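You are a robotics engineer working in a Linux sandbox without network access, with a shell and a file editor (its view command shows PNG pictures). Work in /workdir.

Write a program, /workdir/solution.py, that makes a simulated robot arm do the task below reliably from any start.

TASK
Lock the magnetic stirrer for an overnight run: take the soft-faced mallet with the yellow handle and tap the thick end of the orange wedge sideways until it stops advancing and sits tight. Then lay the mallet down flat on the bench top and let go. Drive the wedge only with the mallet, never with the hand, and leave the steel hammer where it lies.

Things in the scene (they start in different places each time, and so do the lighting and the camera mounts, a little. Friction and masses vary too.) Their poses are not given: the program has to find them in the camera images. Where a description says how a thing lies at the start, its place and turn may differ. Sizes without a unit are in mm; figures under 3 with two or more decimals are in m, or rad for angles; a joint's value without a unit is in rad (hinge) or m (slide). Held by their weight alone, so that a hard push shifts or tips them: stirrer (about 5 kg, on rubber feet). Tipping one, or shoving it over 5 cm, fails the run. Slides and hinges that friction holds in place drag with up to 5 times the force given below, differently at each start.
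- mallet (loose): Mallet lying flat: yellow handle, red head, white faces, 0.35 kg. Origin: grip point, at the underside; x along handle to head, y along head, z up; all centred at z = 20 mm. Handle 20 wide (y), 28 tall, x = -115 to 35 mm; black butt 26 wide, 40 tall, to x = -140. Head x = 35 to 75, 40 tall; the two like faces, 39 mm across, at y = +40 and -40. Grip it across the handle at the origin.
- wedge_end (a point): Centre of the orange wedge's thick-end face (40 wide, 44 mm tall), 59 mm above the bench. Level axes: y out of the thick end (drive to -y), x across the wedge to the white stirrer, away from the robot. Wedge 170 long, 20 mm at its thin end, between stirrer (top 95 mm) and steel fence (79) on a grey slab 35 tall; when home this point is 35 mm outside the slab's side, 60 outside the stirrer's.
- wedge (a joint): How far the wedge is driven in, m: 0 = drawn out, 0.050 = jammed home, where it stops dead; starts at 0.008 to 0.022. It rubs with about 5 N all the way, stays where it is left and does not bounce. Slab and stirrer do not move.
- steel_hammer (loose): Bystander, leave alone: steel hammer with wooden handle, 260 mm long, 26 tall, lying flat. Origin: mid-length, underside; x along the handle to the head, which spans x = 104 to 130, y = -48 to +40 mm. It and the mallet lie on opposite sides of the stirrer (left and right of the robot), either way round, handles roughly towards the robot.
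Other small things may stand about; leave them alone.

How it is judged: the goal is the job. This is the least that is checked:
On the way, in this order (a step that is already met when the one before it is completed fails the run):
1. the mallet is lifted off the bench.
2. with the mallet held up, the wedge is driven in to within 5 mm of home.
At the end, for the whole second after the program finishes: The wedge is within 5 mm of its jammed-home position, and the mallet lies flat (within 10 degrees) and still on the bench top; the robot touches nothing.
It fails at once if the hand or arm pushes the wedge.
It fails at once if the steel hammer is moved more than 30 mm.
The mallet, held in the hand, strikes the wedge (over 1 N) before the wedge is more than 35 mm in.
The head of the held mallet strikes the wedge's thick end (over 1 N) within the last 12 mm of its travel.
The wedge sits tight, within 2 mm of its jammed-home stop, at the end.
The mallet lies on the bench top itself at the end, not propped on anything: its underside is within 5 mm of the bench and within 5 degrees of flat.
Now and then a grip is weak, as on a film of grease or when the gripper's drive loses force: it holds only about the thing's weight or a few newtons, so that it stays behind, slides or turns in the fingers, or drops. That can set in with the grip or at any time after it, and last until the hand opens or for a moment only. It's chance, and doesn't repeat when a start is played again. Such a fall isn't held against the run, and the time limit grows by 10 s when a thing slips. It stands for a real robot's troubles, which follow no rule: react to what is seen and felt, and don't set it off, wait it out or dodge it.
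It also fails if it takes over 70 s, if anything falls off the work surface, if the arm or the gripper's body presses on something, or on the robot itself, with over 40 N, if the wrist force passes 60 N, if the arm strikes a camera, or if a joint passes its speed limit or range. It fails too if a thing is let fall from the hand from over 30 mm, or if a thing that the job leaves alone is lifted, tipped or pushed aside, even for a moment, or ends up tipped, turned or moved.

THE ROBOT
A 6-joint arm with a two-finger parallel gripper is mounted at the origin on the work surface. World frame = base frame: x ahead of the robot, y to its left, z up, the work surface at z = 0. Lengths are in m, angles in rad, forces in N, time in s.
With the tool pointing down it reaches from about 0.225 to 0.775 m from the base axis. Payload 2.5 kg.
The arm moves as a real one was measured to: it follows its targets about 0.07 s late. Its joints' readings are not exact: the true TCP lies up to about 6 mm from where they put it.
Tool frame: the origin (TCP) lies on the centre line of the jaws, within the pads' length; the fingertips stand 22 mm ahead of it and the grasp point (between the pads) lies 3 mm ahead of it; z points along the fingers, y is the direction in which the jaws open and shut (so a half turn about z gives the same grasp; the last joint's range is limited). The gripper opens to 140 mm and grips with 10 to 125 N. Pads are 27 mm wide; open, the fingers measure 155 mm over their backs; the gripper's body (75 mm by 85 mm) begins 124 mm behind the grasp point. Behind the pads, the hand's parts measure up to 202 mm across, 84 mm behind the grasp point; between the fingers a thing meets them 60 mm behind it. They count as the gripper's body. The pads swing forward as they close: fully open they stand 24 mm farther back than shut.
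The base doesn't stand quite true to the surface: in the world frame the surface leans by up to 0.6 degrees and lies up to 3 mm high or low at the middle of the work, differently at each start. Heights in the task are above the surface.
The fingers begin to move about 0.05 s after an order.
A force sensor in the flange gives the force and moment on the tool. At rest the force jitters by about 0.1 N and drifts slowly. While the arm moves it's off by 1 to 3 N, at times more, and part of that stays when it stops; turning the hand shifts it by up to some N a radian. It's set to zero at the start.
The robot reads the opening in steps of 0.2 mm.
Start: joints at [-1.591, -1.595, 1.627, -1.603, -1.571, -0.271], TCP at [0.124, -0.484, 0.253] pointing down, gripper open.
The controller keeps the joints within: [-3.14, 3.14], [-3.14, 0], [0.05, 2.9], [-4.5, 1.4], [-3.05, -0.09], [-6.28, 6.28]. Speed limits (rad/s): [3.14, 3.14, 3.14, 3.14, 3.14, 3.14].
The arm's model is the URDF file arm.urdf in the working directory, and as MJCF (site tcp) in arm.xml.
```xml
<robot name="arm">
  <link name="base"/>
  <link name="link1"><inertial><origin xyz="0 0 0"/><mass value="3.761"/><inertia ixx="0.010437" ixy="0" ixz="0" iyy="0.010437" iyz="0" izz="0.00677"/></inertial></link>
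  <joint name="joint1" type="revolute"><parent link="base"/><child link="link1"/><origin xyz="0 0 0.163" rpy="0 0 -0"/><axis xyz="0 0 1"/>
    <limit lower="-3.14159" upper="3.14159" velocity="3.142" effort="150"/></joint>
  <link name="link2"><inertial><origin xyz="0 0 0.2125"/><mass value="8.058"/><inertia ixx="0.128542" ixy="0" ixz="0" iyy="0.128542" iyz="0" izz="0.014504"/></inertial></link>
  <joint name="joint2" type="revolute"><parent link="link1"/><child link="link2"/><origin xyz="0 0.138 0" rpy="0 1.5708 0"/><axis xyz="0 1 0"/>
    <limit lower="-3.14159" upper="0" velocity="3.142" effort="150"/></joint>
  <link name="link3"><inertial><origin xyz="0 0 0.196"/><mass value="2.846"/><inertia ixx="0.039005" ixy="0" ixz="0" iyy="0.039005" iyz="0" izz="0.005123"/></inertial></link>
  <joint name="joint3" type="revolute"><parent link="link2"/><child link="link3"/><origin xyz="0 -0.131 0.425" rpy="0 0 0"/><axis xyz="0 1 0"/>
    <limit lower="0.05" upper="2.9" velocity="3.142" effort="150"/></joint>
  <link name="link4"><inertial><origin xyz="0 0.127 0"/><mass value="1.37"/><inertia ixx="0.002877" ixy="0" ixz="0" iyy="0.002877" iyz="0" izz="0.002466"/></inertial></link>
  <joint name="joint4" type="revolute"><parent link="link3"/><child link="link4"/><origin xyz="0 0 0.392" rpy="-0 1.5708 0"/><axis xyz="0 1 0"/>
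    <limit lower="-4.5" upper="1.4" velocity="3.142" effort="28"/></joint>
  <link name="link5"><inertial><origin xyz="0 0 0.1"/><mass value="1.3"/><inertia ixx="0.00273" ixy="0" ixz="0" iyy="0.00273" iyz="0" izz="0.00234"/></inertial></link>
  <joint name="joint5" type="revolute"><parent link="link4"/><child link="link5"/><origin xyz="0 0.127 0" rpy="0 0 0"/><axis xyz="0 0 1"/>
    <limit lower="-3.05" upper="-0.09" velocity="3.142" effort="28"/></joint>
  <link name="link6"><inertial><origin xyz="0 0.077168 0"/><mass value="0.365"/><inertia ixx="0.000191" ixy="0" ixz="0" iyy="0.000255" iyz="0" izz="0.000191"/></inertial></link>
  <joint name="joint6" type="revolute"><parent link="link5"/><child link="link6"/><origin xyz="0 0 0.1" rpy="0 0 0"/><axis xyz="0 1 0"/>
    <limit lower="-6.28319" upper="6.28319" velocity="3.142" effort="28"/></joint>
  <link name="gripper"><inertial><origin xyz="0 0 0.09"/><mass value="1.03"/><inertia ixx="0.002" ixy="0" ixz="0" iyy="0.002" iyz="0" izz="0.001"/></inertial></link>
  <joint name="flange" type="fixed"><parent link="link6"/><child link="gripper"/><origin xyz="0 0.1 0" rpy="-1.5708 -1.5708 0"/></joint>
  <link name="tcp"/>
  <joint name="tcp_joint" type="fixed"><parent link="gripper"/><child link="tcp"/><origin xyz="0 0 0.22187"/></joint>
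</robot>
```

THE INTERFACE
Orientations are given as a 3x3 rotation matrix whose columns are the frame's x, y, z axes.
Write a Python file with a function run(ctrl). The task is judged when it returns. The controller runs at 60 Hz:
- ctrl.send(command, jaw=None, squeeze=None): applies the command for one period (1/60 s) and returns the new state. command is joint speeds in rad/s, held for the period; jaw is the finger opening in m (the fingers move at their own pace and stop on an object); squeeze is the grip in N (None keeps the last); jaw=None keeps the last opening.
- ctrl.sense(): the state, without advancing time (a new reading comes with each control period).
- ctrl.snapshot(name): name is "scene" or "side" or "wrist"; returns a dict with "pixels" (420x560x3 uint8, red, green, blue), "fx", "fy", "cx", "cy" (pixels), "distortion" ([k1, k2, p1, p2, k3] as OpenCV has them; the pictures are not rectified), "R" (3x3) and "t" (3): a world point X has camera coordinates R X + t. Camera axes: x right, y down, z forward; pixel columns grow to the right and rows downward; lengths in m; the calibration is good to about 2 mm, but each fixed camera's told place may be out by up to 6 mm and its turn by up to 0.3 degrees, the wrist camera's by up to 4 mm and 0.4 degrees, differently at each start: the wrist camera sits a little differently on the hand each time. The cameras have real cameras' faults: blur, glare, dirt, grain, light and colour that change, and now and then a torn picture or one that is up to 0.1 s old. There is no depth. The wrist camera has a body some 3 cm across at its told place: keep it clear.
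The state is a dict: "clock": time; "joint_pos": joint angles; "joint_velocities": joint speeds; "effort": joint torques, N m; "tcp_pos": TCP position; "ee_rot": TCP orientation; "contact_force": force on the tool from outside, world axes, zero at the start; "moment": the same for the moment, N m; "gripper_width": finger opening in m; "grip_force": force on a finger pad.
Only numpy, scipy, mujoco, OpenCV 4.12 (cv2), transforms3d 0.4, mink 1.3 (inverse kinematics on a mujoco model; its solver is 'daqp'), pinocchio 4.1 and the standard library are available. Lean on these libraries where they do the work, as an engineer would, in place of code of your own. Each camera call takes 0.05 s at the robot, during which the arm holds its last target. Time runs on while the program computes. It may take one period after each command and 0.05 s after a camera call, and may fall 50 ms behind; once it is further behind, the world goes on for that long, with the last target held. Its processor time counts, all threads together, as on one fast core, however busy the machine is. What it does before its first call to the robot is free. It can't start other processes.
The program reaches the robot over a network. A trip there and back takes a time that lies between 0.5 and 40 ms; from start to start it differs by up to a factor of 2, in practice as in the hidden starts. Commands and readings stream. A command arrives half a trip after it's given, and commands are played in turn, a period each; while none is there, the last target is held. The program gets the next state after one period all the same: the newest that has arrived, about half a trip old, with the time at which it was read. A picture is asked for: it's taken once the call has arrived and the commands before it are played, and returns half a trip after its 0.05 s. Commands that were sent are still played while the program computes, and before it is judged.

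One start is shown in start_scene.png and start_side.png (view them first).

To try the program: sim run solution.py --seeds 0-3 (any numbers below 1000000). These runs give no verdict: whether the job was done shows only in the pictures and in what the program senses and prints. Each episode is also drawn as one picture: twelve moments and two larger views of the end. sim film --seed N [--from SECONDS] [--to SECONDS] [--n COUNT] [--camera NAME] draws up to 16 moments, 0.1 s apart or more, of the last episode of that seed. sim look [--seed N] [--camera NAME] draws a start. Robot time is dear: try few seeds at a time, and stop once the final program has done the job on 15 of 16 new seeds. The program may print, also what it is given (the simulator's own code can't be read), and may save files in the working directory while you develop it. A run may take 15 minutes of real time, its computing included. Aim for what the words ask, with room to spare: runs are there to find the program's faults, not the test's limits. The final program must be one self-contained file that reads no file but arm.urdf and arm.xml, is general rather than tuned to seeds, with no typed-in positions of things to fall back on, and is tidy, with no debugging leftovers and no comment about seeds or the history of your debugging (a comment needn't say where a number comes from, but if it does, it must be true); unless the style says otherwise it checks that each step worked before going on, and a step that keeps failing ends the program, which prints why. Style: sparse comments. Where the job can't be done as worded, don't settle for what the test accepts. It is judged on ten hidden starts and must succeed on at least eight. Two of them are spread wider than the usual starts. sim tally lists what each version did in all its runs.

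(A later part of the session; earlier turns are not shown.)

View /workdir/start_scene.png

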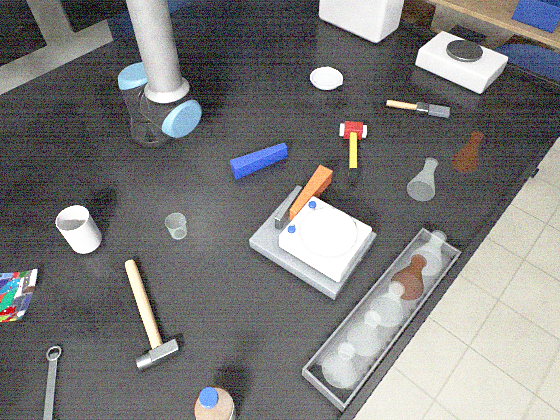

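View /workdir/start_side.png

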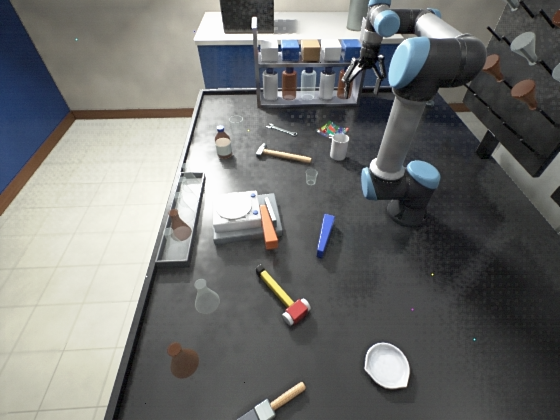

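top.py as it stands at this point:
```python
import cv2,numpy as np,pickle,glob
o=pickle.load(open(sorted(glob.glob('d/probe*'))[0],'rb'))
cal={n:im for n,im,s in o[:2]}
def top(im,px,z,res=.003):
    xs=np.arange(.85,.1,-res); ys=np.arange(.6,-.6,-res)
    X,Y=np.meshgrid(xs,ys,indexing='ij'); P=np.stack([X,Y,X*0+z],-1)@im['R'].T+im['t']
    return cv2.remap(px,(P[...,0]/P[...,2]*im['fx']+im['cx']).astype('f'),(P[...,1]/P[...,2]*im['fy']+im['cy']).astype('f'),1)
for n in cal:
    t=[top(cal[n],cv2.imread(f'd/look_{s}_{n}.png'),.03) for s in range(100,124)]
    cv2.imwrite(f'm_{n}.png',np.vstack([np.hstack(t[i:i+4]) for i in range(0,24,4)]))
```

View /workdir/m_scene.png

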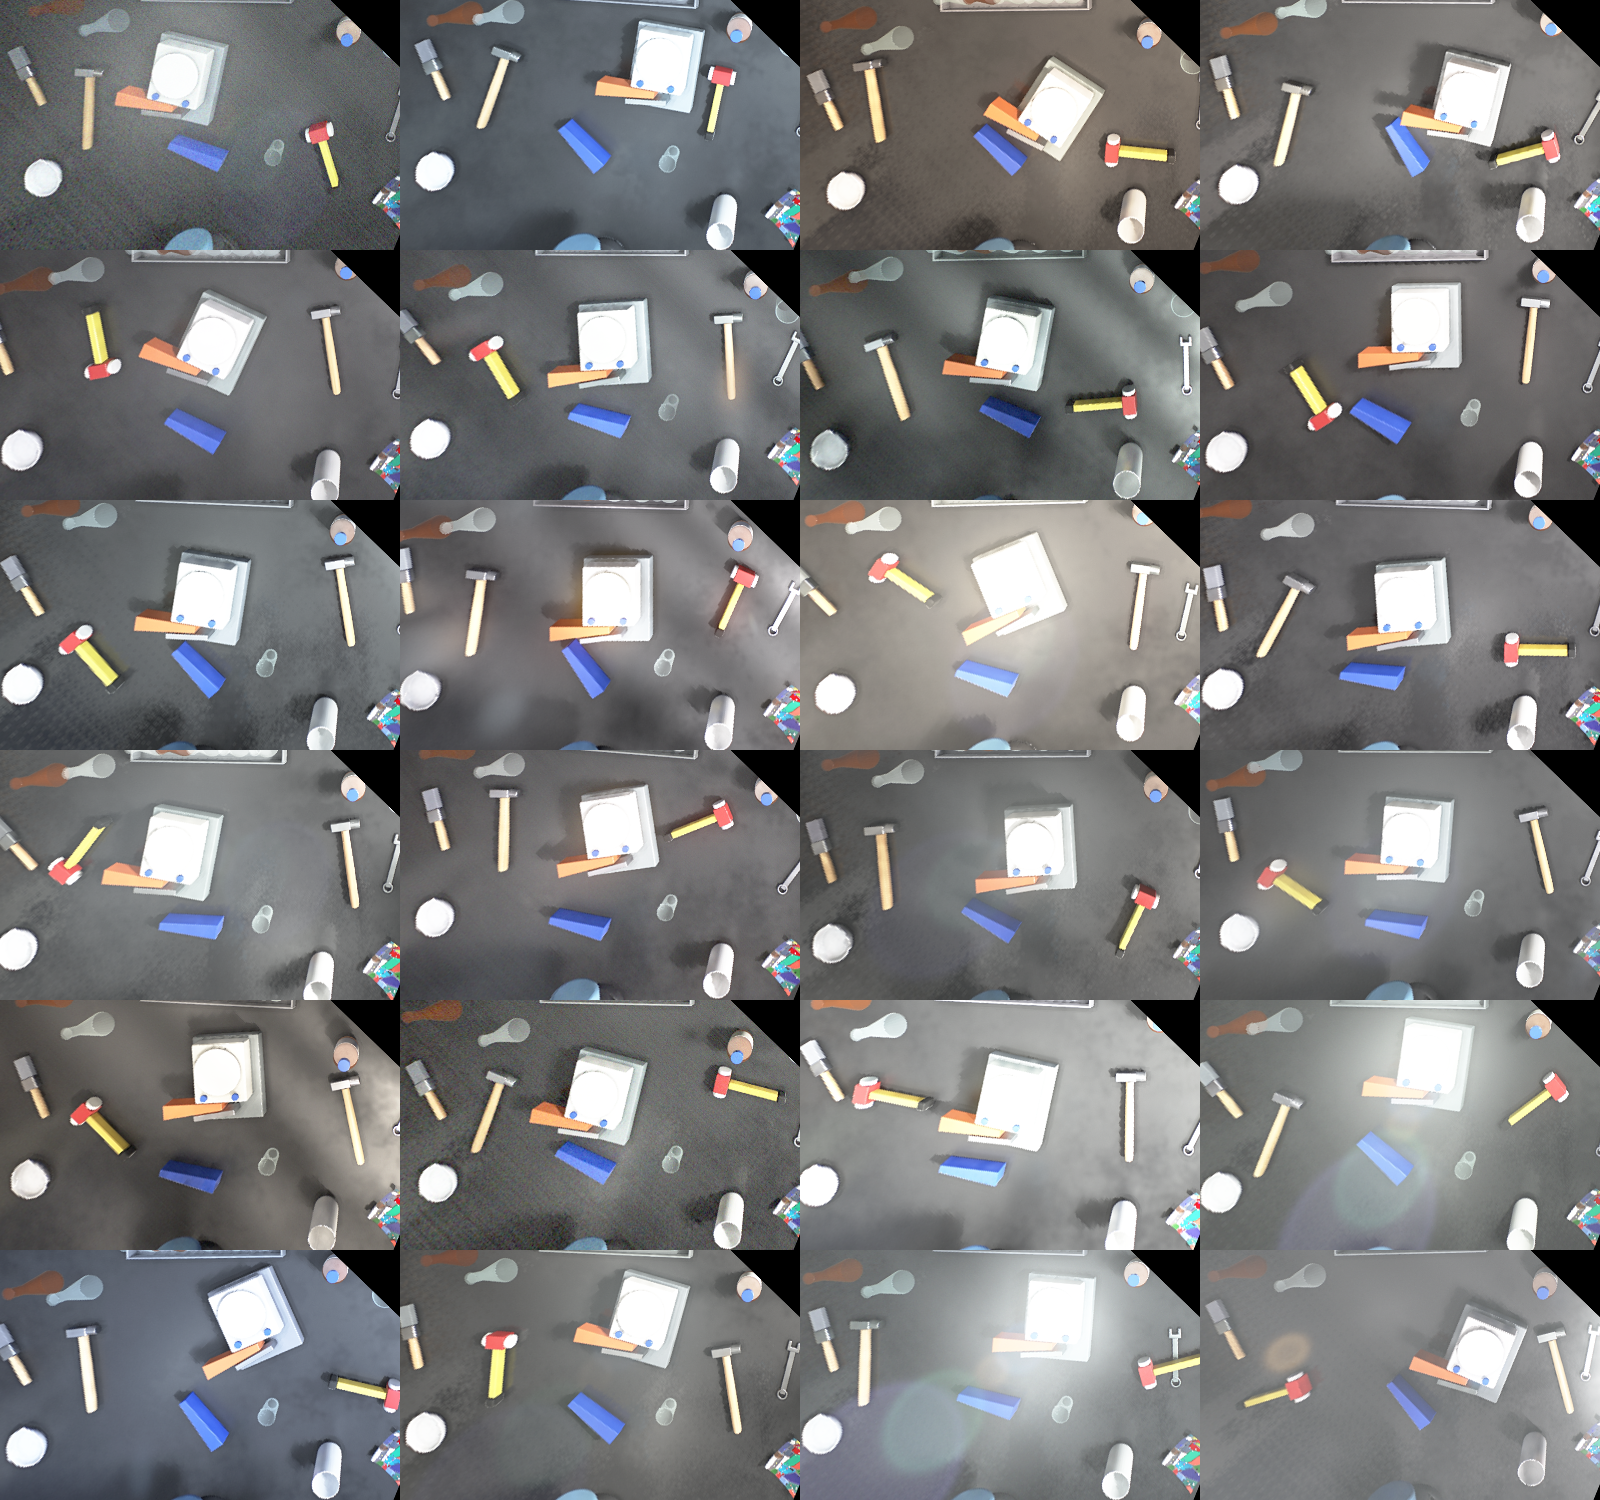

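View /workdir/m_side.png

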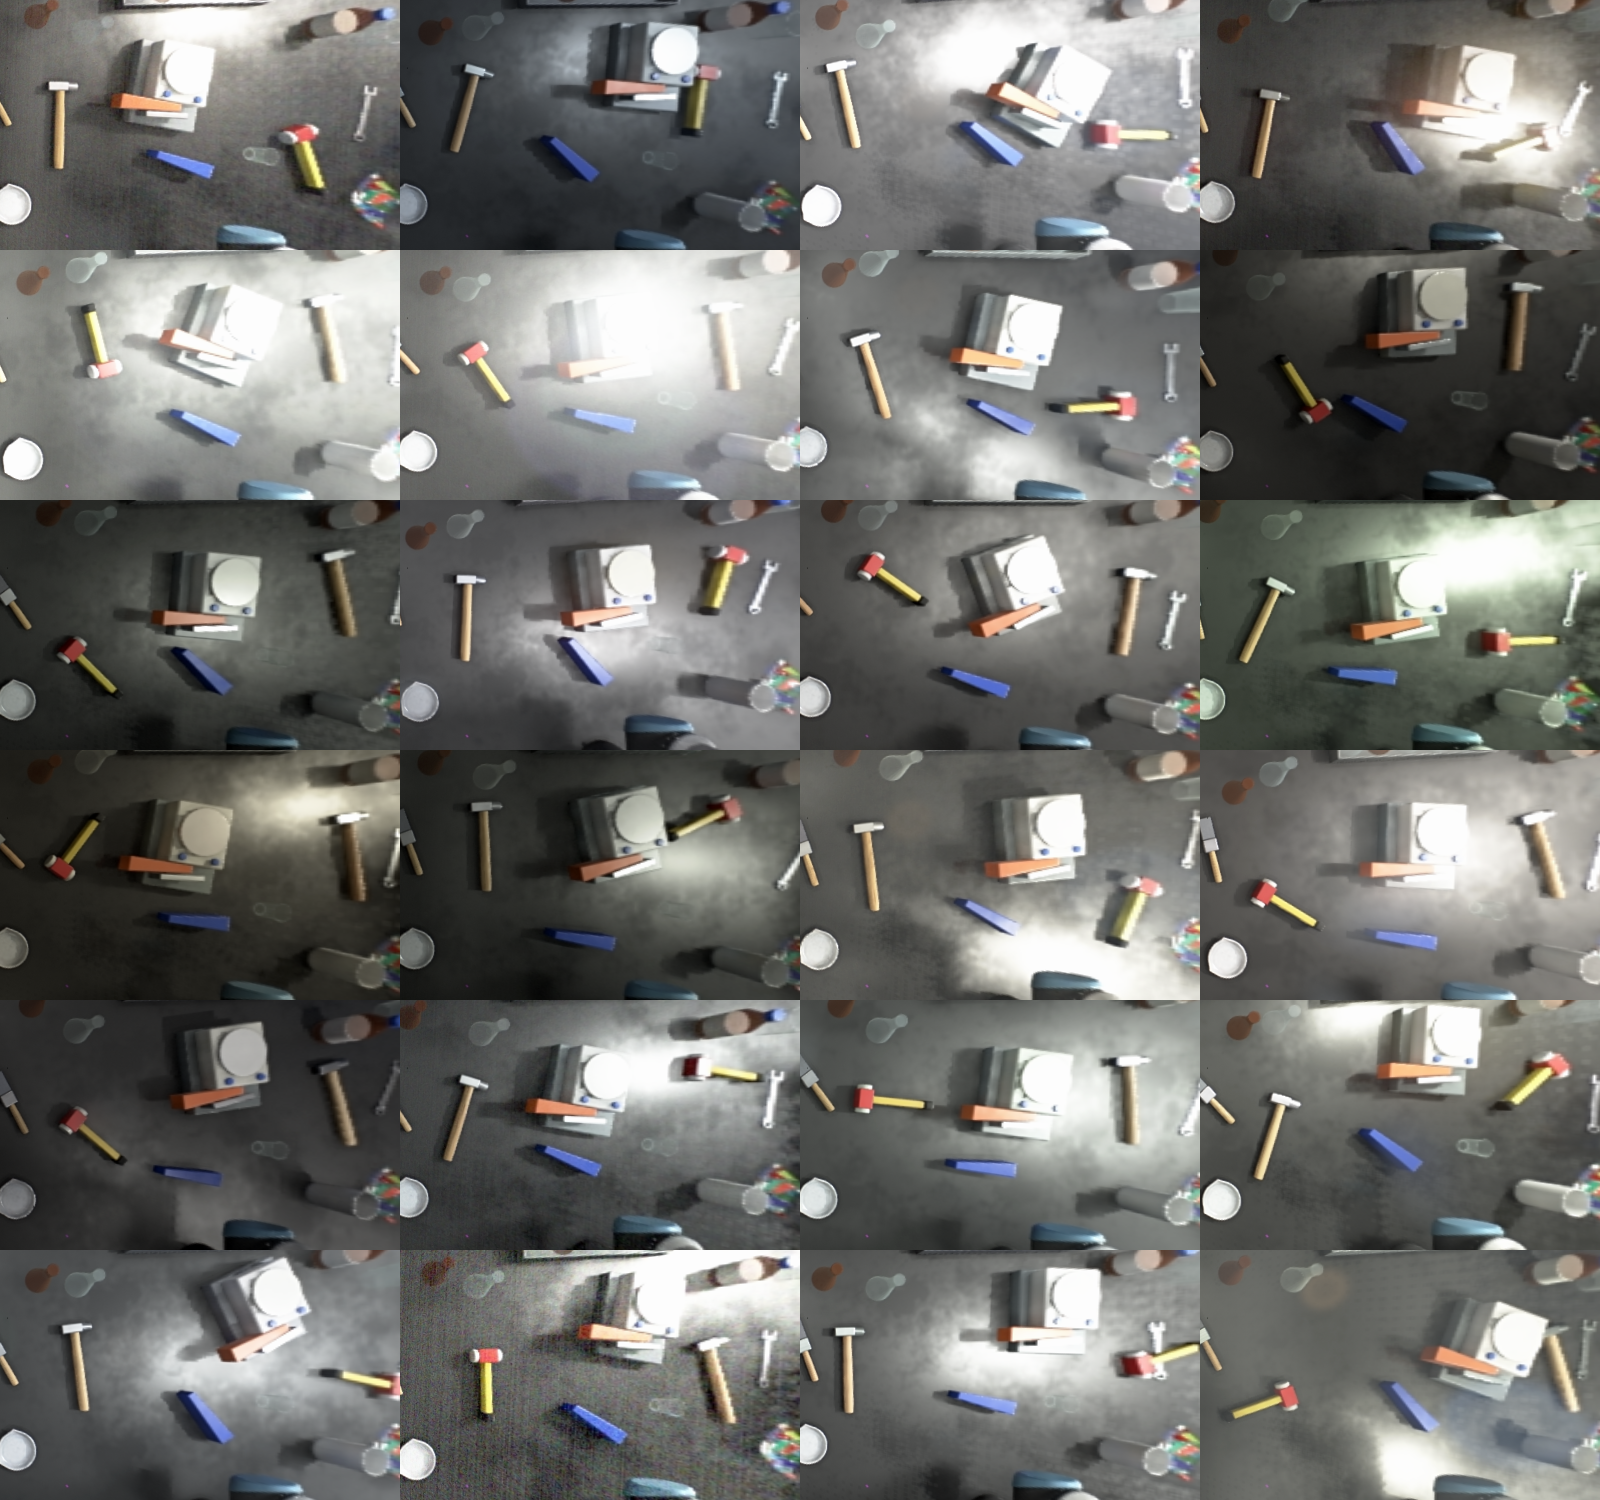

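```bash
cd /workdir; cat > z.py <<'E'
import cv2,numpy as np,pickle,glob
o=pickle.load(open(sorted(glob.glob('d/probe*'))[0],'rb'))
def top(im,z,c,h=.13,res=.0005):
    xs=np.arange(c[0]+h,c[0]-h,-res)[:520]; ys=np.arange(c[1]+h,c[1]-h,-res)[:520]
    X,Y=np.meshgrid(xs,ys,indexing='ij'); P=np.stack([X,Y,X*0+z],-1)@im['R'].T+im['t']
    return cv2.remap(im['pixels'][:,:,::-1].copy(),(P[...,0]/P[...,2]*im['fx']+im['cx']).astype('f'),(P[...,1]/P[...,2]*im['fy']+im['cy']).astype('f'),2)
a=[top(o[i][1],.081,(.54,.06)) for i in (6,9,12)]+[top(o[i][1],.037,(.53,-.25)) for i in (2,3,6)]
cv2.imwrite('m.png',np.vstack([np.hstack(a[:3]),np.hstack(a[3:])]))
E
python z.py
```

View /workdir/m.png

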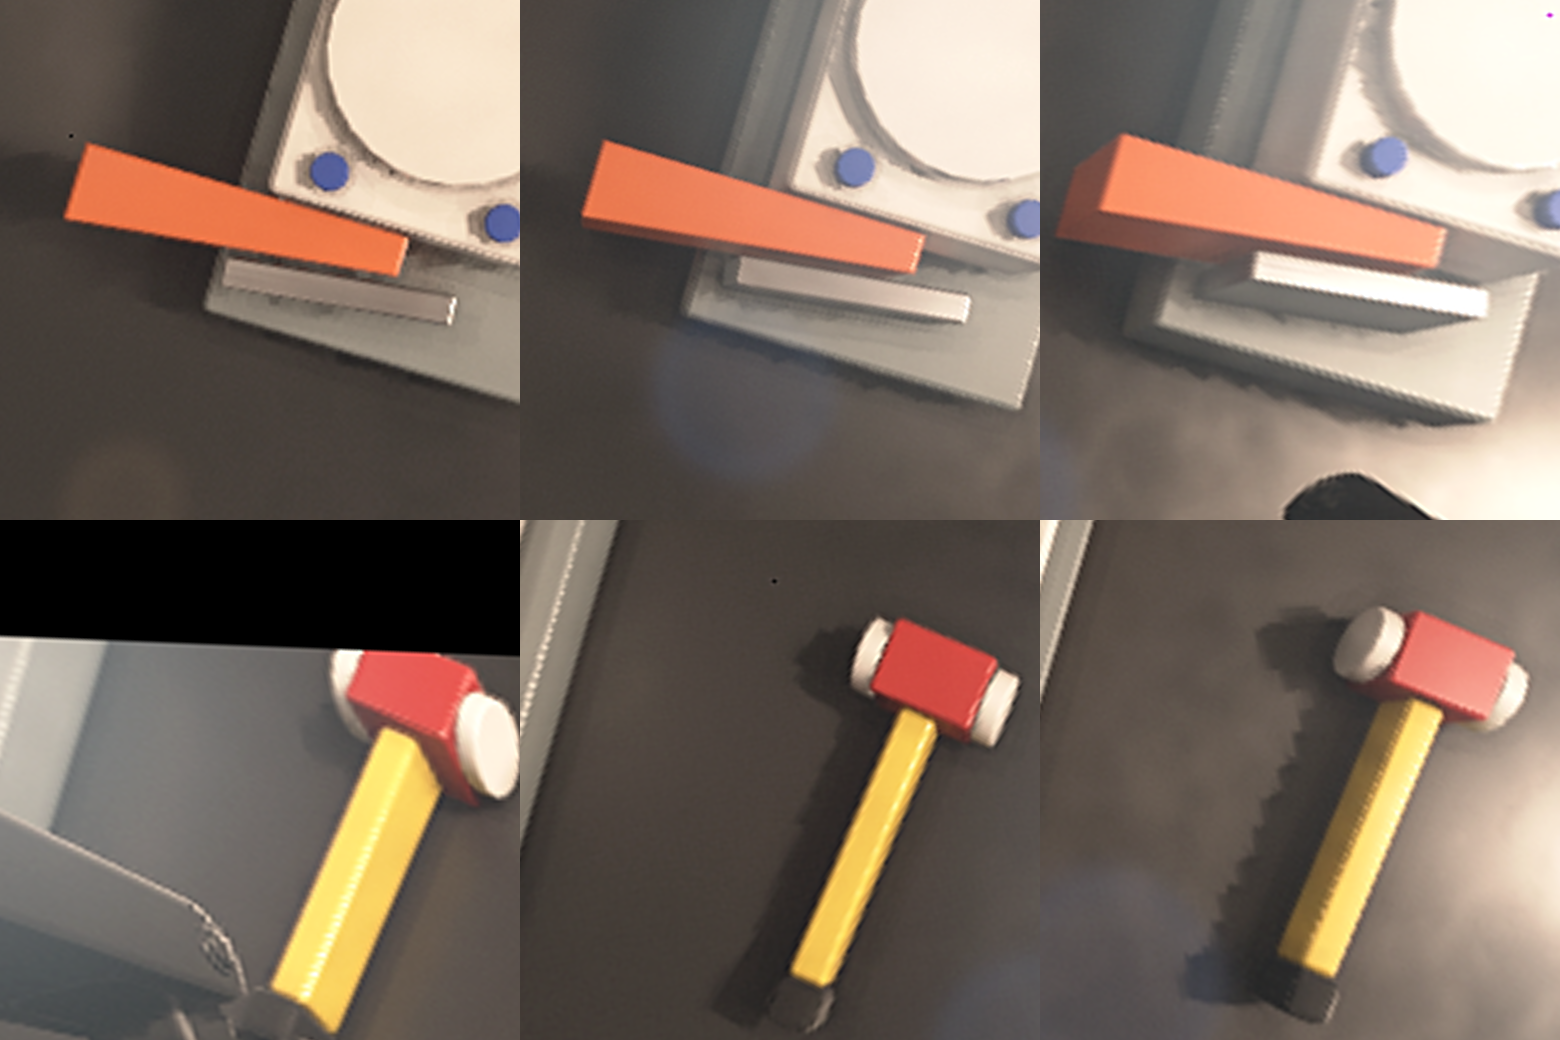

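```bash
cd /workdir; cat > p1.py <<'E'
"""Tap the orange wedge home with the mallet, then lay the mallet back on the bench."""
from collections import namedtuple
from itertools import product

import cv2
import mujoco
import numpy as np
from scipy.ndimage import map_coordinates
from scipy.spatial.transform import Rotation

cv2.setNumThreads(1)


class Failure(Exception):
    """A step did not work."""


# ---------------------------------------------------------------- geometry

def frame(p=(0, 0, 0), yaw=0.0, pitch=0.0, roll=0.0):
    T = np.eye(4)
    T[:3, :3] = Rotation.from_euler("ZYX", [yaw, pitch, roll]).as_matrix()
    T[:3, 3] = p
    return T


def shifted(T, offset):
    T = T.copy()
    T[:3, 3] += offset
    return T


def apply(T, points):
    return np.asarray(points) @ T[:3, :3].T + T[:3, 3]


def heading(T):
    return np.arctan2(T[1, 0], T[0, 0])


def mm_grid(xs, ys, zs):
    return np.array(list(product(xs, ys, zs))) / 1000


# parts: (colour, corners of a convex solid); marks: (colour, points, weight in a match)
Model = namedtuple("Model", "parts marks")

# The mallet's frame is on the handle's axis, at the grip point.
HEAD = np.array([0.055, 0, 0])
FACE = 0.040
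MALLET = Model(
    parts=[("red", mm_grid((35, 75), (-26, 26), (-20, 20))),
           ("yellow", mm_grid((-115, 35), (-10, 10), (-14, 14))),
           (None, mm_grid((-140, -115), (-13, 13), (-20, 20))),
           (None, mm_grid((38, 72), (26, 40), (-17, 17))),
           (None, mm_grid((38, 72), (-40, -26), (-17, 17)))],
    marks=[("red", mm_grid((45, 55, 65), (-15, 0, 15), (12,)), 0.5),
           ("yellow", mm_grid(range(-105, 20, 10), (-3, 3), (5,)), 0.5),
           ("red", mm_grid((-20, 115), (-30, 0, 30), (0,)), -0.5),
           ("yellow", mm_grid(range(-100, 0, 20), (-38, 38), (0,)), -0.5),
           ("yellow", mm_grid((-150, -165), (0,), (0,)), -0.3)])

# The wedge's frame is at the centre of its thick end; its side towards the stirrer is straight.
WEDGE_HEIGHT = 0.059
WEDGE = Model(
    parts=[("orange", np.vstack([mm_grid((-20, 20), (0,), (-22, 22)),
                                 mm_grid((0, 20), (-170,), (-22, 22))]))],
    marks=[("orange", np.vstack([mm_grid((-10, 0, 10), (-8, -25, -45, -65), (20,)),
                                 mm_grid((6,), (-85, -100, -115, -130, -145, -160), (21,))]), 0.8),
           ("orange", mm_grid((-10, 0, 10), (35, 45), (20,)), -0.4),
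           ("orange", mm_grid((5, 15), (-200, -215), (20,)), -0.4),
           ("orange", mm_grid((-60, 65), (-10, -50, -90, -130), (20,)), -0.4),
           ("white", mm_grid((70, 100, 130), (-130, -155, -180), (36,)), 0.2)])


# ---------------------------------------------------------------- vision

HUES = {"red": (-16, 9), "orange": (9, 38), "yellow": (42, 70)}


def ramp(x, low, high):
    return np.clip((x - low) / (high - low), 0, 1)


class View:
    """One picture with its calibration, as maps of how well each pixel fits each colour."""

    def __init__(self, shot, on_hand):
        self.on_hand = on_hand
        self.K = np.array([[shot["fx"], 0, shot["cx"]], [0, shot["fy"], shot["cy"]], [0, 0, 1]])
        self.R, self.t = np.asarray(shot["R"]), np.asarray(shot["t"])
        self.eye = -self.R.T @ self.t
        pixels = np.ascontiguousarray(shot["pixels"])
        if np.any(shot["distortion"]):
            pixels = cv2.undistort(pixels, self.K, np.asarray(shot["distortion"], float))
        rgb = cv2.GaussianBlur(pixels, (0, 0), 0.8).astype(np.float32)
        grey = np.median(rgb[100::8, 80:-80:8].reshape(-1, 3), axis=0) + 10
        rgb = cv2.transform(rgb, np.diag(grey.mean() / grey))
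        hue, sat, value = cv2.split(cv2.cvtColor(rgb, cv2.COLOR_RGB2HSV))
        hue[hue > 180] -= 360
        vivid = ramp(sat, 0.18, 0.38) * ramp(sat * value, 15, 40)
        self.maps = {name: vivid * ramp(np.minimum(hue - low, high - hue), -3, 3)
                     for name, (low, high) in HUES.items()}
        self.maps["white"] = (1 - vivid) * ramp(value, 90, 170)

    def project(self, points):
        p = (points @ self.R.T + self.t) @ self.K.T
        return p[..., :2] / np.maximum(p[..., 2:], 1e-3)

    def sample(self, colour, uv):
        return map_coordinates(self.maps[colour], [uv[..., 1], uv[..., 0]], order=1)

    def blobs(self, colour, z):
        """Where the larger patches of a colour would be, if they were at height z."""
        _, _, stats, centres = cv2.connectedComponentsWithStats(
            (self.maps[colour] > 0.5).astype(np.uint8))
        found = []
        for area, centre in zip(stats[1:, cv2.CC_STAT_AREA], centres[1:]):
            if area < 20:
                continue
            ray = self.R.T @ np.linalg.solve(self.K, [*centre, 1])
            p = self.eye + ray * (z - self.eye[2]) / ray[2]
            if ray[2] < 0 and p[0] > 0 and 0.2 < np.hypot(*p[:2]) < 0.9:
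                found.append((area, p))
        return [p for _, p in sorted(found, key=lambda f: -f[0])[:10]]


def match(model, view, poses):
    """How well each pose explains the picture's colours: 1 at best."""
    score = np.zeros(len(poses))
    for colour, points, weight in model.marks:
        world = points @ poses[:, :3, :3].transpose(0, 2, 1) + poses[:, None, :3, 3]
        score += weight * view.sample(colour, view.project(world)).mean(axis=1)
    return score


def best_match(model, views, poses):
    if len(poses) == 0:
        return None, 0.0
    scores = np.array([match(model, view, poses) for view in views])
    score = (scores.max(axis=0) + scores.mean(axis=0)) / 2
    return poses[score.argmax()], score.max()


def poses_about(points, yaws, anchors):
    """Level poses that put one of the model's anchor points on one of the world points."""
    turns = np.tile(np.eye(4), (len(yaws), 1, 1))
    turns[:, :3, :3] = Rotation.from_rotvec(np.outer(yaws, [0, 0, 1])).as_matrix()
    poses = np.tile(turns, (len(points), len(anchors), 1, 1, 1))
    for i, p in enumerate(points):
        poses[i, :, :, :3, 3] = p - (turns[:, :3, :3] @ anchors.T).transpose(2, 0, 1)
    return poses.reshape(-1, 4, 4)


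def search_mallet(views, heights=(0.02,)):
    heads = [p for view in views for z in heights for p in view.blobs("red", z + 0.005)]
    anchors = HEAD + mm_grid((0,), (-6, 0, 6), (5,))
    return best_match(MALLET, views, poses_about(heads, np.radians(range(0, 360, 4)), anchors))


def search_wedge(views):
    spots = [p for view in views for p in view.blobs("orange", WEDGE_HEIGHT + 0.012)]
    anchors = mm_grid((-4, 3, 10), range(-90, -30, 8), (12,))
    return best_match(WEDGE, views, poses_about(spots, np.radians(range(-72, 73, 4)), anchors))


def hidden(points, eye, corners):
    """Which points lie behind the corners' bounding box, seen from the eye."""
    rays = eye - points + 1e-12
    a, b = (corners.min(axis=0) - points) / rays, (corners.max(axis=0) - points) / rays
    near, far = np.minimum(a, b).max(axis=1), np.maximum(a, b).min(axis=1)
    return (near < far) & (far > 0.01)


def outline_edges(model, view, T, reach):
    """Points on the model's outline, their image normals, and the colour edges found along these."""
    eye = apply(np.linalg.inv(T), view.eye)
    steps = np.arange(-reach - 2, reach + 2.1, 0.5)
    rows = []
    for colour, corners in model.parts:
        if colour is None:
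            continue
        uv = view.project(apply(T, corners))
        hull = cv2.convexHull(uv.astype(np.float32), returnPoints=False).ravel()
        points, normals = [np.zeros((0, 3))], [np.zeros((0, 2))]
        for i, j in zip(hull, np.roll(hull, -1)):
            d = uv[j] - uv[i]
            length = np.hypot(*d)
            n = int(min(length / 3, 14))
            if n:
                along = (np.arange(n) + 1) / (n + 1)
                points.append(corners[i] + np.outer(along, corners[j] - corners[i]))
                normals.append(np.tile([d[1] / length, -d[0] / length], (n, 1)))
        points, normals = np.vstack(points), np.vstack(normals)
        uv = view.project(apply(T, points))
        height, width = view.maps[colour].shape
        keep = np.all((uv > 3) & (uv < [width - 4, height - 4]), axis=1)
        for _, other in model.parts:
            if other is not corners:
                keep &= ~hidden(points, eye, other)
        points, normals, uv = points[keep], normals[keep], uv[keep]
        profile = view.sample(colour, uv[:, None] + steps[:, None] * normals[:, None])
        drop = profile[:, :-8] - profile[:, 8:]
        at = steps[4:-4]
        peak = (drop * (1 - 0.3 * np.abs(at) / reach)).argmax(axis=1)
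        mass = np.maximum(drop, 0) ** 2 * (np.abs(at - at[peak, None]) <= 3) + 1e-9
        offset = (mass * at).sum(axis=1) / mass.sum(axis=1)
        rows.append((points, normals, uv + offset[:, None] * normals, drop.max(axis=1) > 0.4))
    return [np.concatenate(column) for column in zip(*rows)]


def fit(model, views, start, spread, reaches=(10, 7, 4, 3, 3)):
    """Fit the model's outline to the colour edges.

    spread is the start's uncertainty along and about the model's own axes. Each view also gets
    an edge bias and, if it is a fixed camera, an image shift for its calibration error.
    Returns the pose and, for each view, the share of the outline that lies on an edge.
    """
    sigma = np.concatenate([spread] + [[1e-3, 1e-3, 0.7] if v.on_hand else [3, 3, 0.7] for v in views])
    x, T = np.zeros(len(sigma)), start
    for reach in reaches:
        edges = [outline_edges(model, view, T, reach) for view in views]
        for _ in range(3):
            H, g, shares = np.diag(sigma ** -2.0), -x / sigma ** 2, []
            for k, (view, (points, normals, seen, found)) in enumerate(zip(views, edges)):
                own = slice(6 + 3 * k, 9 + 3 * k)
                world = apply(T, points)
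                uv = view.project(world)
                depth = world @ view.R[2] + view.t[2]
                P = view.K @ view.R
                grad = (normals @ P[:2] - np.outer((normals * uv).sum(axis=1), P[2])) / depth[:, None]
                J = np.zeros((len(points), len(x)))
                J[:, :3] = grad @ start[:3, :3]
                J[:, 3:6] = np.cross(world - T[:3, 3], grad) @ start[:3, :3]
                J[:, own] = np.c_[normals, np.ones(len(points))]
                miss = ((seen - uv) * normals).sum(axis=1) - J[:, own] @ x[own]
                weight = found / (1 + (miss / (reach / 4)) ** 2) ** 2
                H += J.T @ (J * weight[:, None])
                g += J.T @ (miss * weight)
                shares.append(np.sum(found & (np.abs(miss) < 1.5)) / max(len(points), 20))
            x += np.linalg.solve(H, g)
            step = frame(x[:3])
            step[:3, :3] = Rotation.from_rotvec(x[3:6]).as_matrix()
            T = start @ step
    return T, shares
E
cat > dbg.py <<'E'
import cv2,numpy as np
def draw(px,view,model,T,col=(0,255,0),S=1):
    for c,corn in model.parts:
        if c: 
            uv=view.project(corn@T[:3,:3].T+T[:3,3]); h=cv2.convexHull(((uv+.5)*S-.5).astype('f'))
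            cv2.polylines(px,[np.round(h*16).astype(np.int32)],True,col,1,cv2.LINE_AA,4)
def mosaic(t,n,f='m.png'):
    t=t+[t[0]*0]*(-len(t)%n)
    cv2.imwrite(f,np.vstack([np.hstack(t[i:i+n]) for i in range(0,len(t),n)]))
E
cat > t1.py <<'E'
from p1 import *; from dbg import *; import pickle,glob,time
np.set_printoptions(precision=4,suppress=True)
o=pickle.load(open(sorted(glob.glob('d/probe*'))[0],'rb'))
for n,im,s in o:
    t0=time.time(); v=View(im,n=='wrist'); t1=time.time()
    M,a=search_mallet([v]); W,b=search_wedge([v]); t2=time.time()
    r=[n]
    for mod,T,sc in((MALLET,M,a),(WEDGE,W,b)):
        if sc>.5:
            T,q=fit(mod,[v],T,[.02,.02,.004,.005,.005,.1]); r+=[round(sc,2),T[:3,3],round(np.degrees(heading(T)),1),round(q[0],2)]
        else: r+=[round(sc,2)]
    print(*r,np.round([t1-t0,t2-t1,time.time()-t2],3))
cal={n:im for n,im,s in o[:2]}
for n in cal:
    t=[]
    for s in range(100,124):
        px=cv2.imread(f'd/look_{s}_{n}.png'); v=View({**cal[n],'pixels':px[:,:,::-1]},False)
        M,a=search_mallet([v]); W,b=search_wedge([v])
        if M is not None: draw(px,v,MALLET,M)
        if W is not None: draw(px,v,WEDGE,W,(255,255,0))
        px=px[90:380,60:460].copy(); cv2.putText(px,f'{s} {a:.2f} {b:.2f}',(5,20),0,.6,(255,0,255),2); t.append(px)
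    mosaic(t,4,f'm_{n}.png')
E
python t1.py
```

View /workdir/m_scene.png

View /workdir/m_side.png

```text
scene 0.89 [ 0.5385 -0.3032  0.0197] -24.0 1.0 0.99 [0.5878 0.1581 0.0595] -18.2 0.7 [0.02  0.067 0.019]
side 0.0 0.91 [0.5961 0.1735 0.0596] -14.9 0.91 [0.012 0.025 0.008]
wrist 1.0 [ 0.5268 -0.3022  0.0194] -23.1 0.88 0.11 [0.009 0.027 0.01 ]
wrist 1.0 [ 0.5339 -0.3046  0.0189] -22.2 1.0 1.0 [0.5769 0.1556 0.0577] -16.6 1.0 [0.007 0.032 0.018]
scene 0.9 [ 0.5387 -0.3032  0.0198] -24.0 1.0 1.0 [0.5877 0.1591 0.0594] -18.0 0.7 [0.012 0.063 0.017]
side 0.0 0.93 [0.5961 0.1731 0.0596] -14.9 0.97 [0.01  0.029 0.007]
wrist 0.95 [ 0.5369 -0.3048  0.0187] -22.6 0.91 1.0 [0.5798 0.1528 0.0592] -16.3 0.95 [0.008 0.032 0.019]
scene 0.92 [ 0.5385 -0.3032  0.0197] -24.1 1.0 1.0 [0.5848 0.1598 0.0592] -17.1 0.68 [0.01  0.061 0.018]
side 0.0 0.93 [0.5962 0.1741 0.0597] -15.0 0.97 [0.011 0.027 0.007]
wrist 0.68 [ 0.537  -0.3024  0.0197] -21.8 0.4 1.0 [0.584  0.1557 0.06  ] -16.8 1.0 [0.007 0.046 0.019]
scene 0.89 [ 0.5385 -0.3032  0.0197] -24.0 1.0 1.0 [0.5875 0.1587 0.0594] -17.7 0.7 [0.009 0.057 0.018]
side 0.0 0.93 [0.5961 0.1736 0.0597] -14.9 0.94 [0.01  0.028 0.007]
wrist 0.42 0.99 [0.586  0.1579 0.0587] -16.8 0.37 [0.008 0.027 0.005]
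scene 0.92 [ 0.5385 -0.3032  0.0197] -24.0 1.0 1.0 [0.5847 0.1599 0.0592] -17.1 0.68 [0.012 0.058 0.017]
side 0.0 0.94 [0.5959 0.1719 0.0596] -15.0 0.97 [0.009 0.028 0.007]
```

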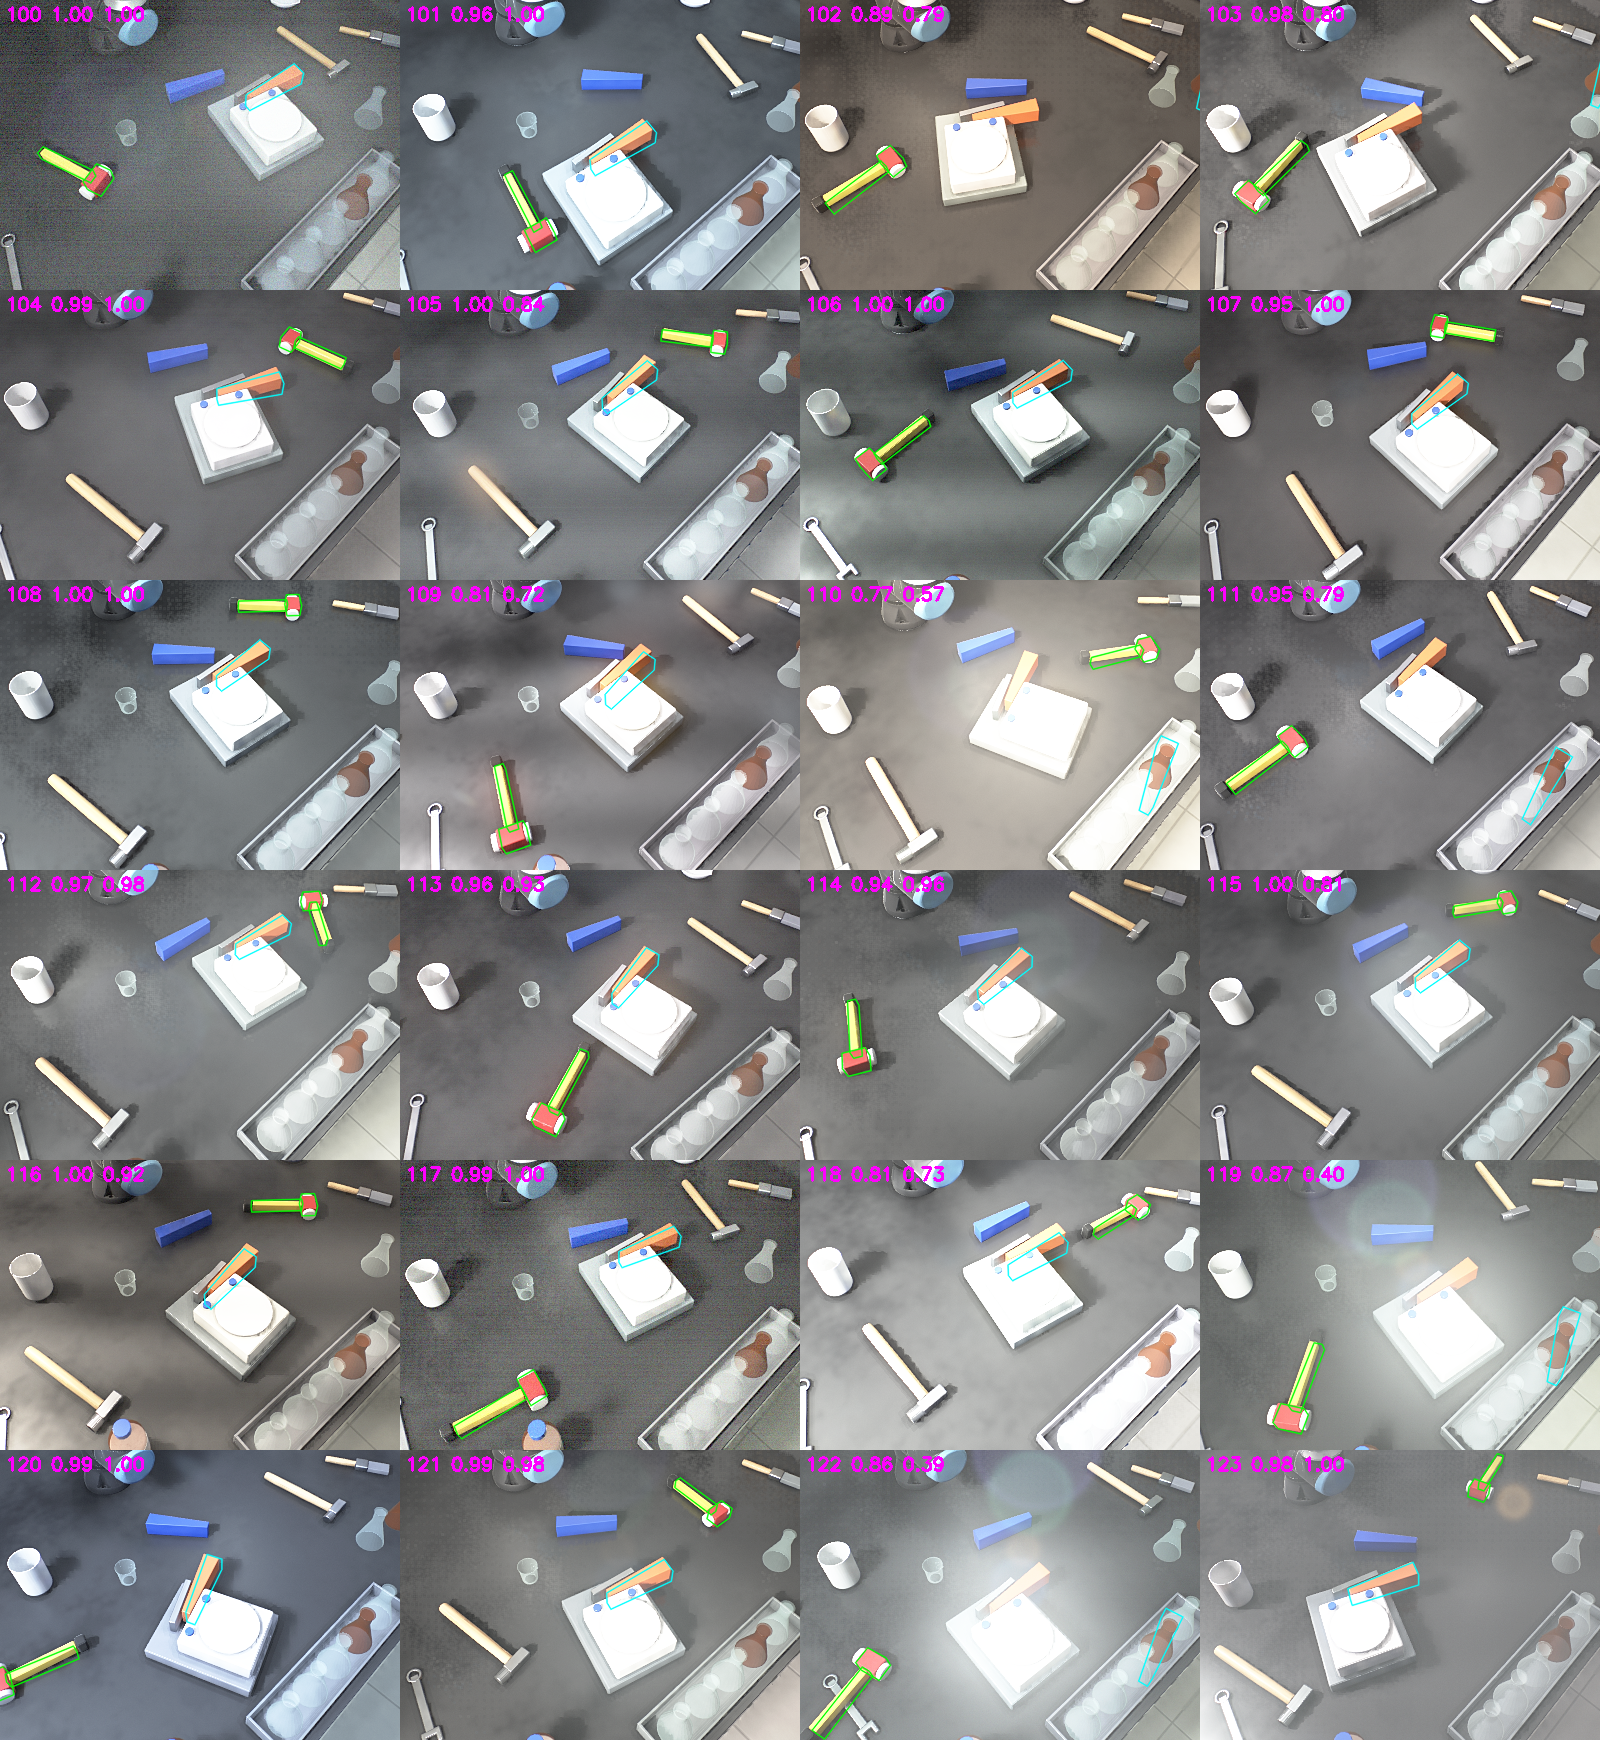

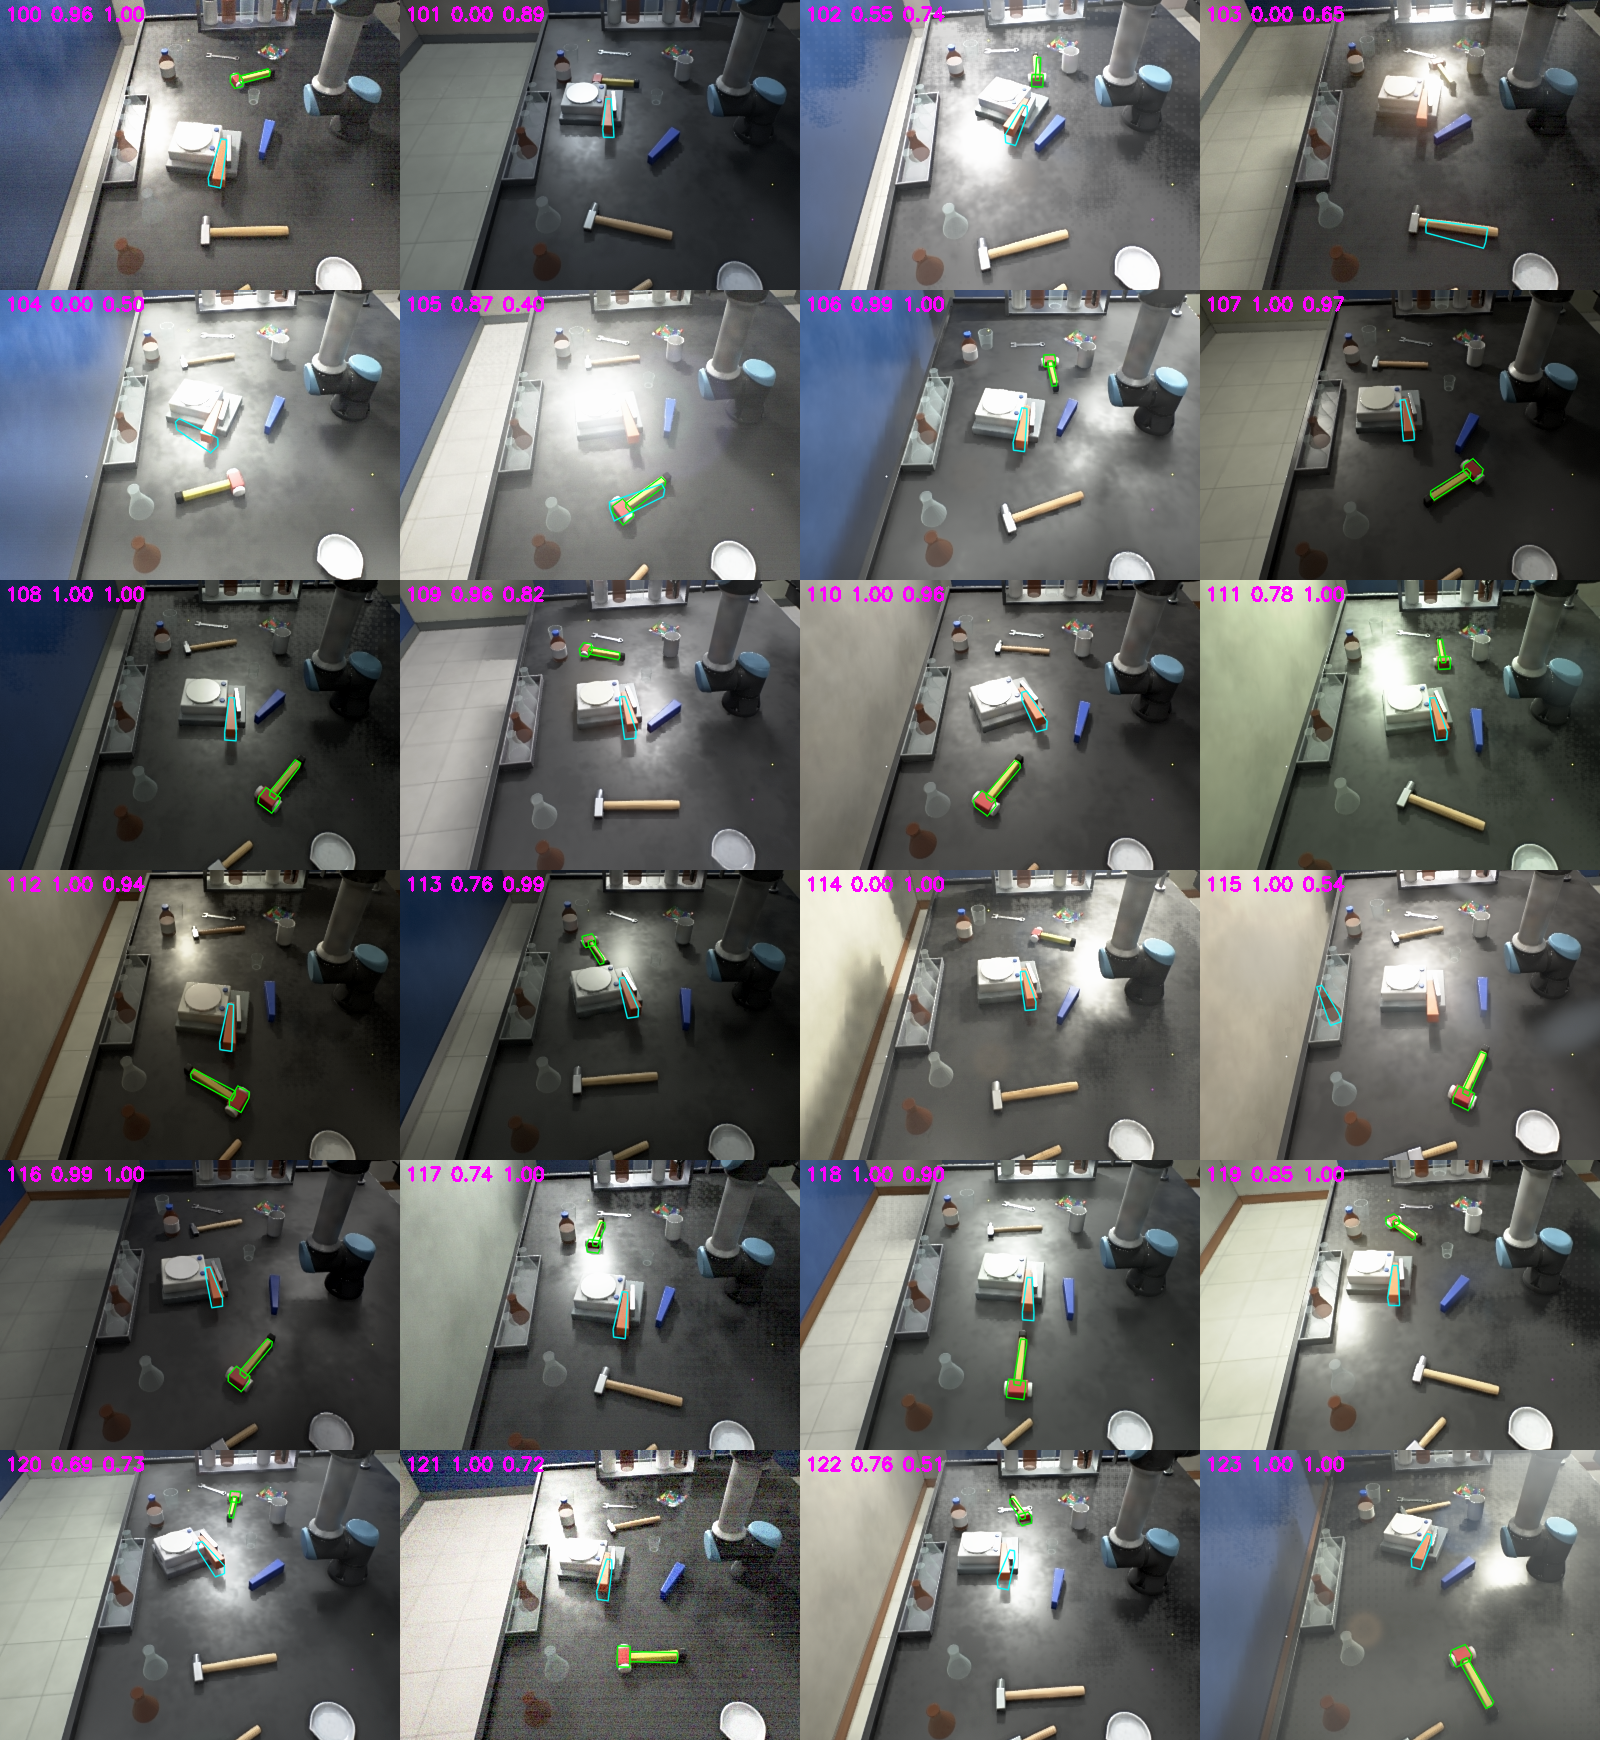

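```bash
cd /workdir; cat > t2.py <<'E'
import cv2,numpy as np
def at(s,n,X,Y):
    px=cv2.imread(f'd/look_{s}_{n}.png')[:,:,::-1].copy(); x=X%400+60;y=Y%290+90
    rgb=cv2.GaussianBlur(px,(0,0),.8).astype('f'); g=np.median(rgb[100::8,80:-80:8].reshape(-1,3),0)+10
    r=rgb*(g.mean()/g); print(s,n,rgb[y,x],g,cv2.cvtColor(r.astype('f'),cv2.COLOR_RGB2HSV)[y,x].round(2))
at(102,'scene',1015,106);at(103,'scene',1400,114);at(110,'scene',1025,668);at(111,'scene',1432,650);at(118,'scene',1045,1234);at(119,'scene',1460,1270);at(122,'scene',1030,1575)
at(104,'side',210,430);at(105,'side',631,425);at(115,'side',1432,1003);at(103,'side',1422,110)
print('yellow');at(110,'scene',1115,654);at(118,'scene',1110,1220);at(109,'scene',505,790);at(119,'scene',1305,1375);at(107,'side',1450,488)
print('wood');at(110,'scene',890,790);at(108,'scene',90,810);at(103,'side',1460,228)
E
python t2.py
```

```text
102 scene [255. 200. 122.] [129. 119. 110.] [ 39.53   0.44 235.89]
103 scene [255. 235. 171.] [136. 133. 130.] [ 48.41   0.3  249.38]
110 scene [255. 254. 223.] [190.  184.  175.5] [8.0950e+01 8.0000e-02 2.5285e+02]
111 scene [255. 213. 144.] [132. 130. 132.] [ 39.07   0.44 253.71]
118 scene [255. 254. 219.] [183. 184. 182.] [5.59e+01 1.40e-01 2.55e+02]
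119 scene [255. 240. 207.] [161. 165. 162.] [3.4650e+01 1.9000e-01 2.5764e+02]
122 scene [255. 246. 231.] [165. 171. 171.] [2.7050e+01 1.3000e-01 2.6118e+02]
104 side [253. 253. 250.] [137. 144. 147.] [2.3120e+01 8.0000e-02 2.6346e+02]
105 side [253. 248. 236.] [136. 137. 144.] [4.6430e+01 1.2000e-01 2.5858e+02]
115 side [253. 225. 196.] [118.  116.  112.5] [2.9480e+01 1.9000e-01 2.4764e+02]
103 side [250. 222. 197.] [81. 80. 78.] [2.6680e+01 1.8000e-01 2.4588e+02]
yellow
110 scene [255. 254. 161.] [190.  184.  175.5] [ 64.97   0.34 252.85]
118 scene [245. 234. 148.] [183. 184. 182.] [ 52.35   0.39 245.  ]
109 scene [247. 241. 161.] [140. 136. 137.] [ 60.78   0.34 243.95]
119 scene [252. 250. 169.] [161. 165. 162.] [ 54.25   0.33 254.61]
107 side [72. 62. 16.] [49. 48. 46.] [50.49  0.76 70.04]
wood
110 scene [255. 255. 247.] [190.  184.  175.5] [1.9979e+02 5.0000e-02 2.5779e+02]
108 scene [255. 253. 231.] [124. 128. 131.] [4.3650e+01 1.4000e-01 2.6254e+02]
103 side [128. 100.  68.] [81. 80. 78.] [ 32.03   0.45 125.89]
```

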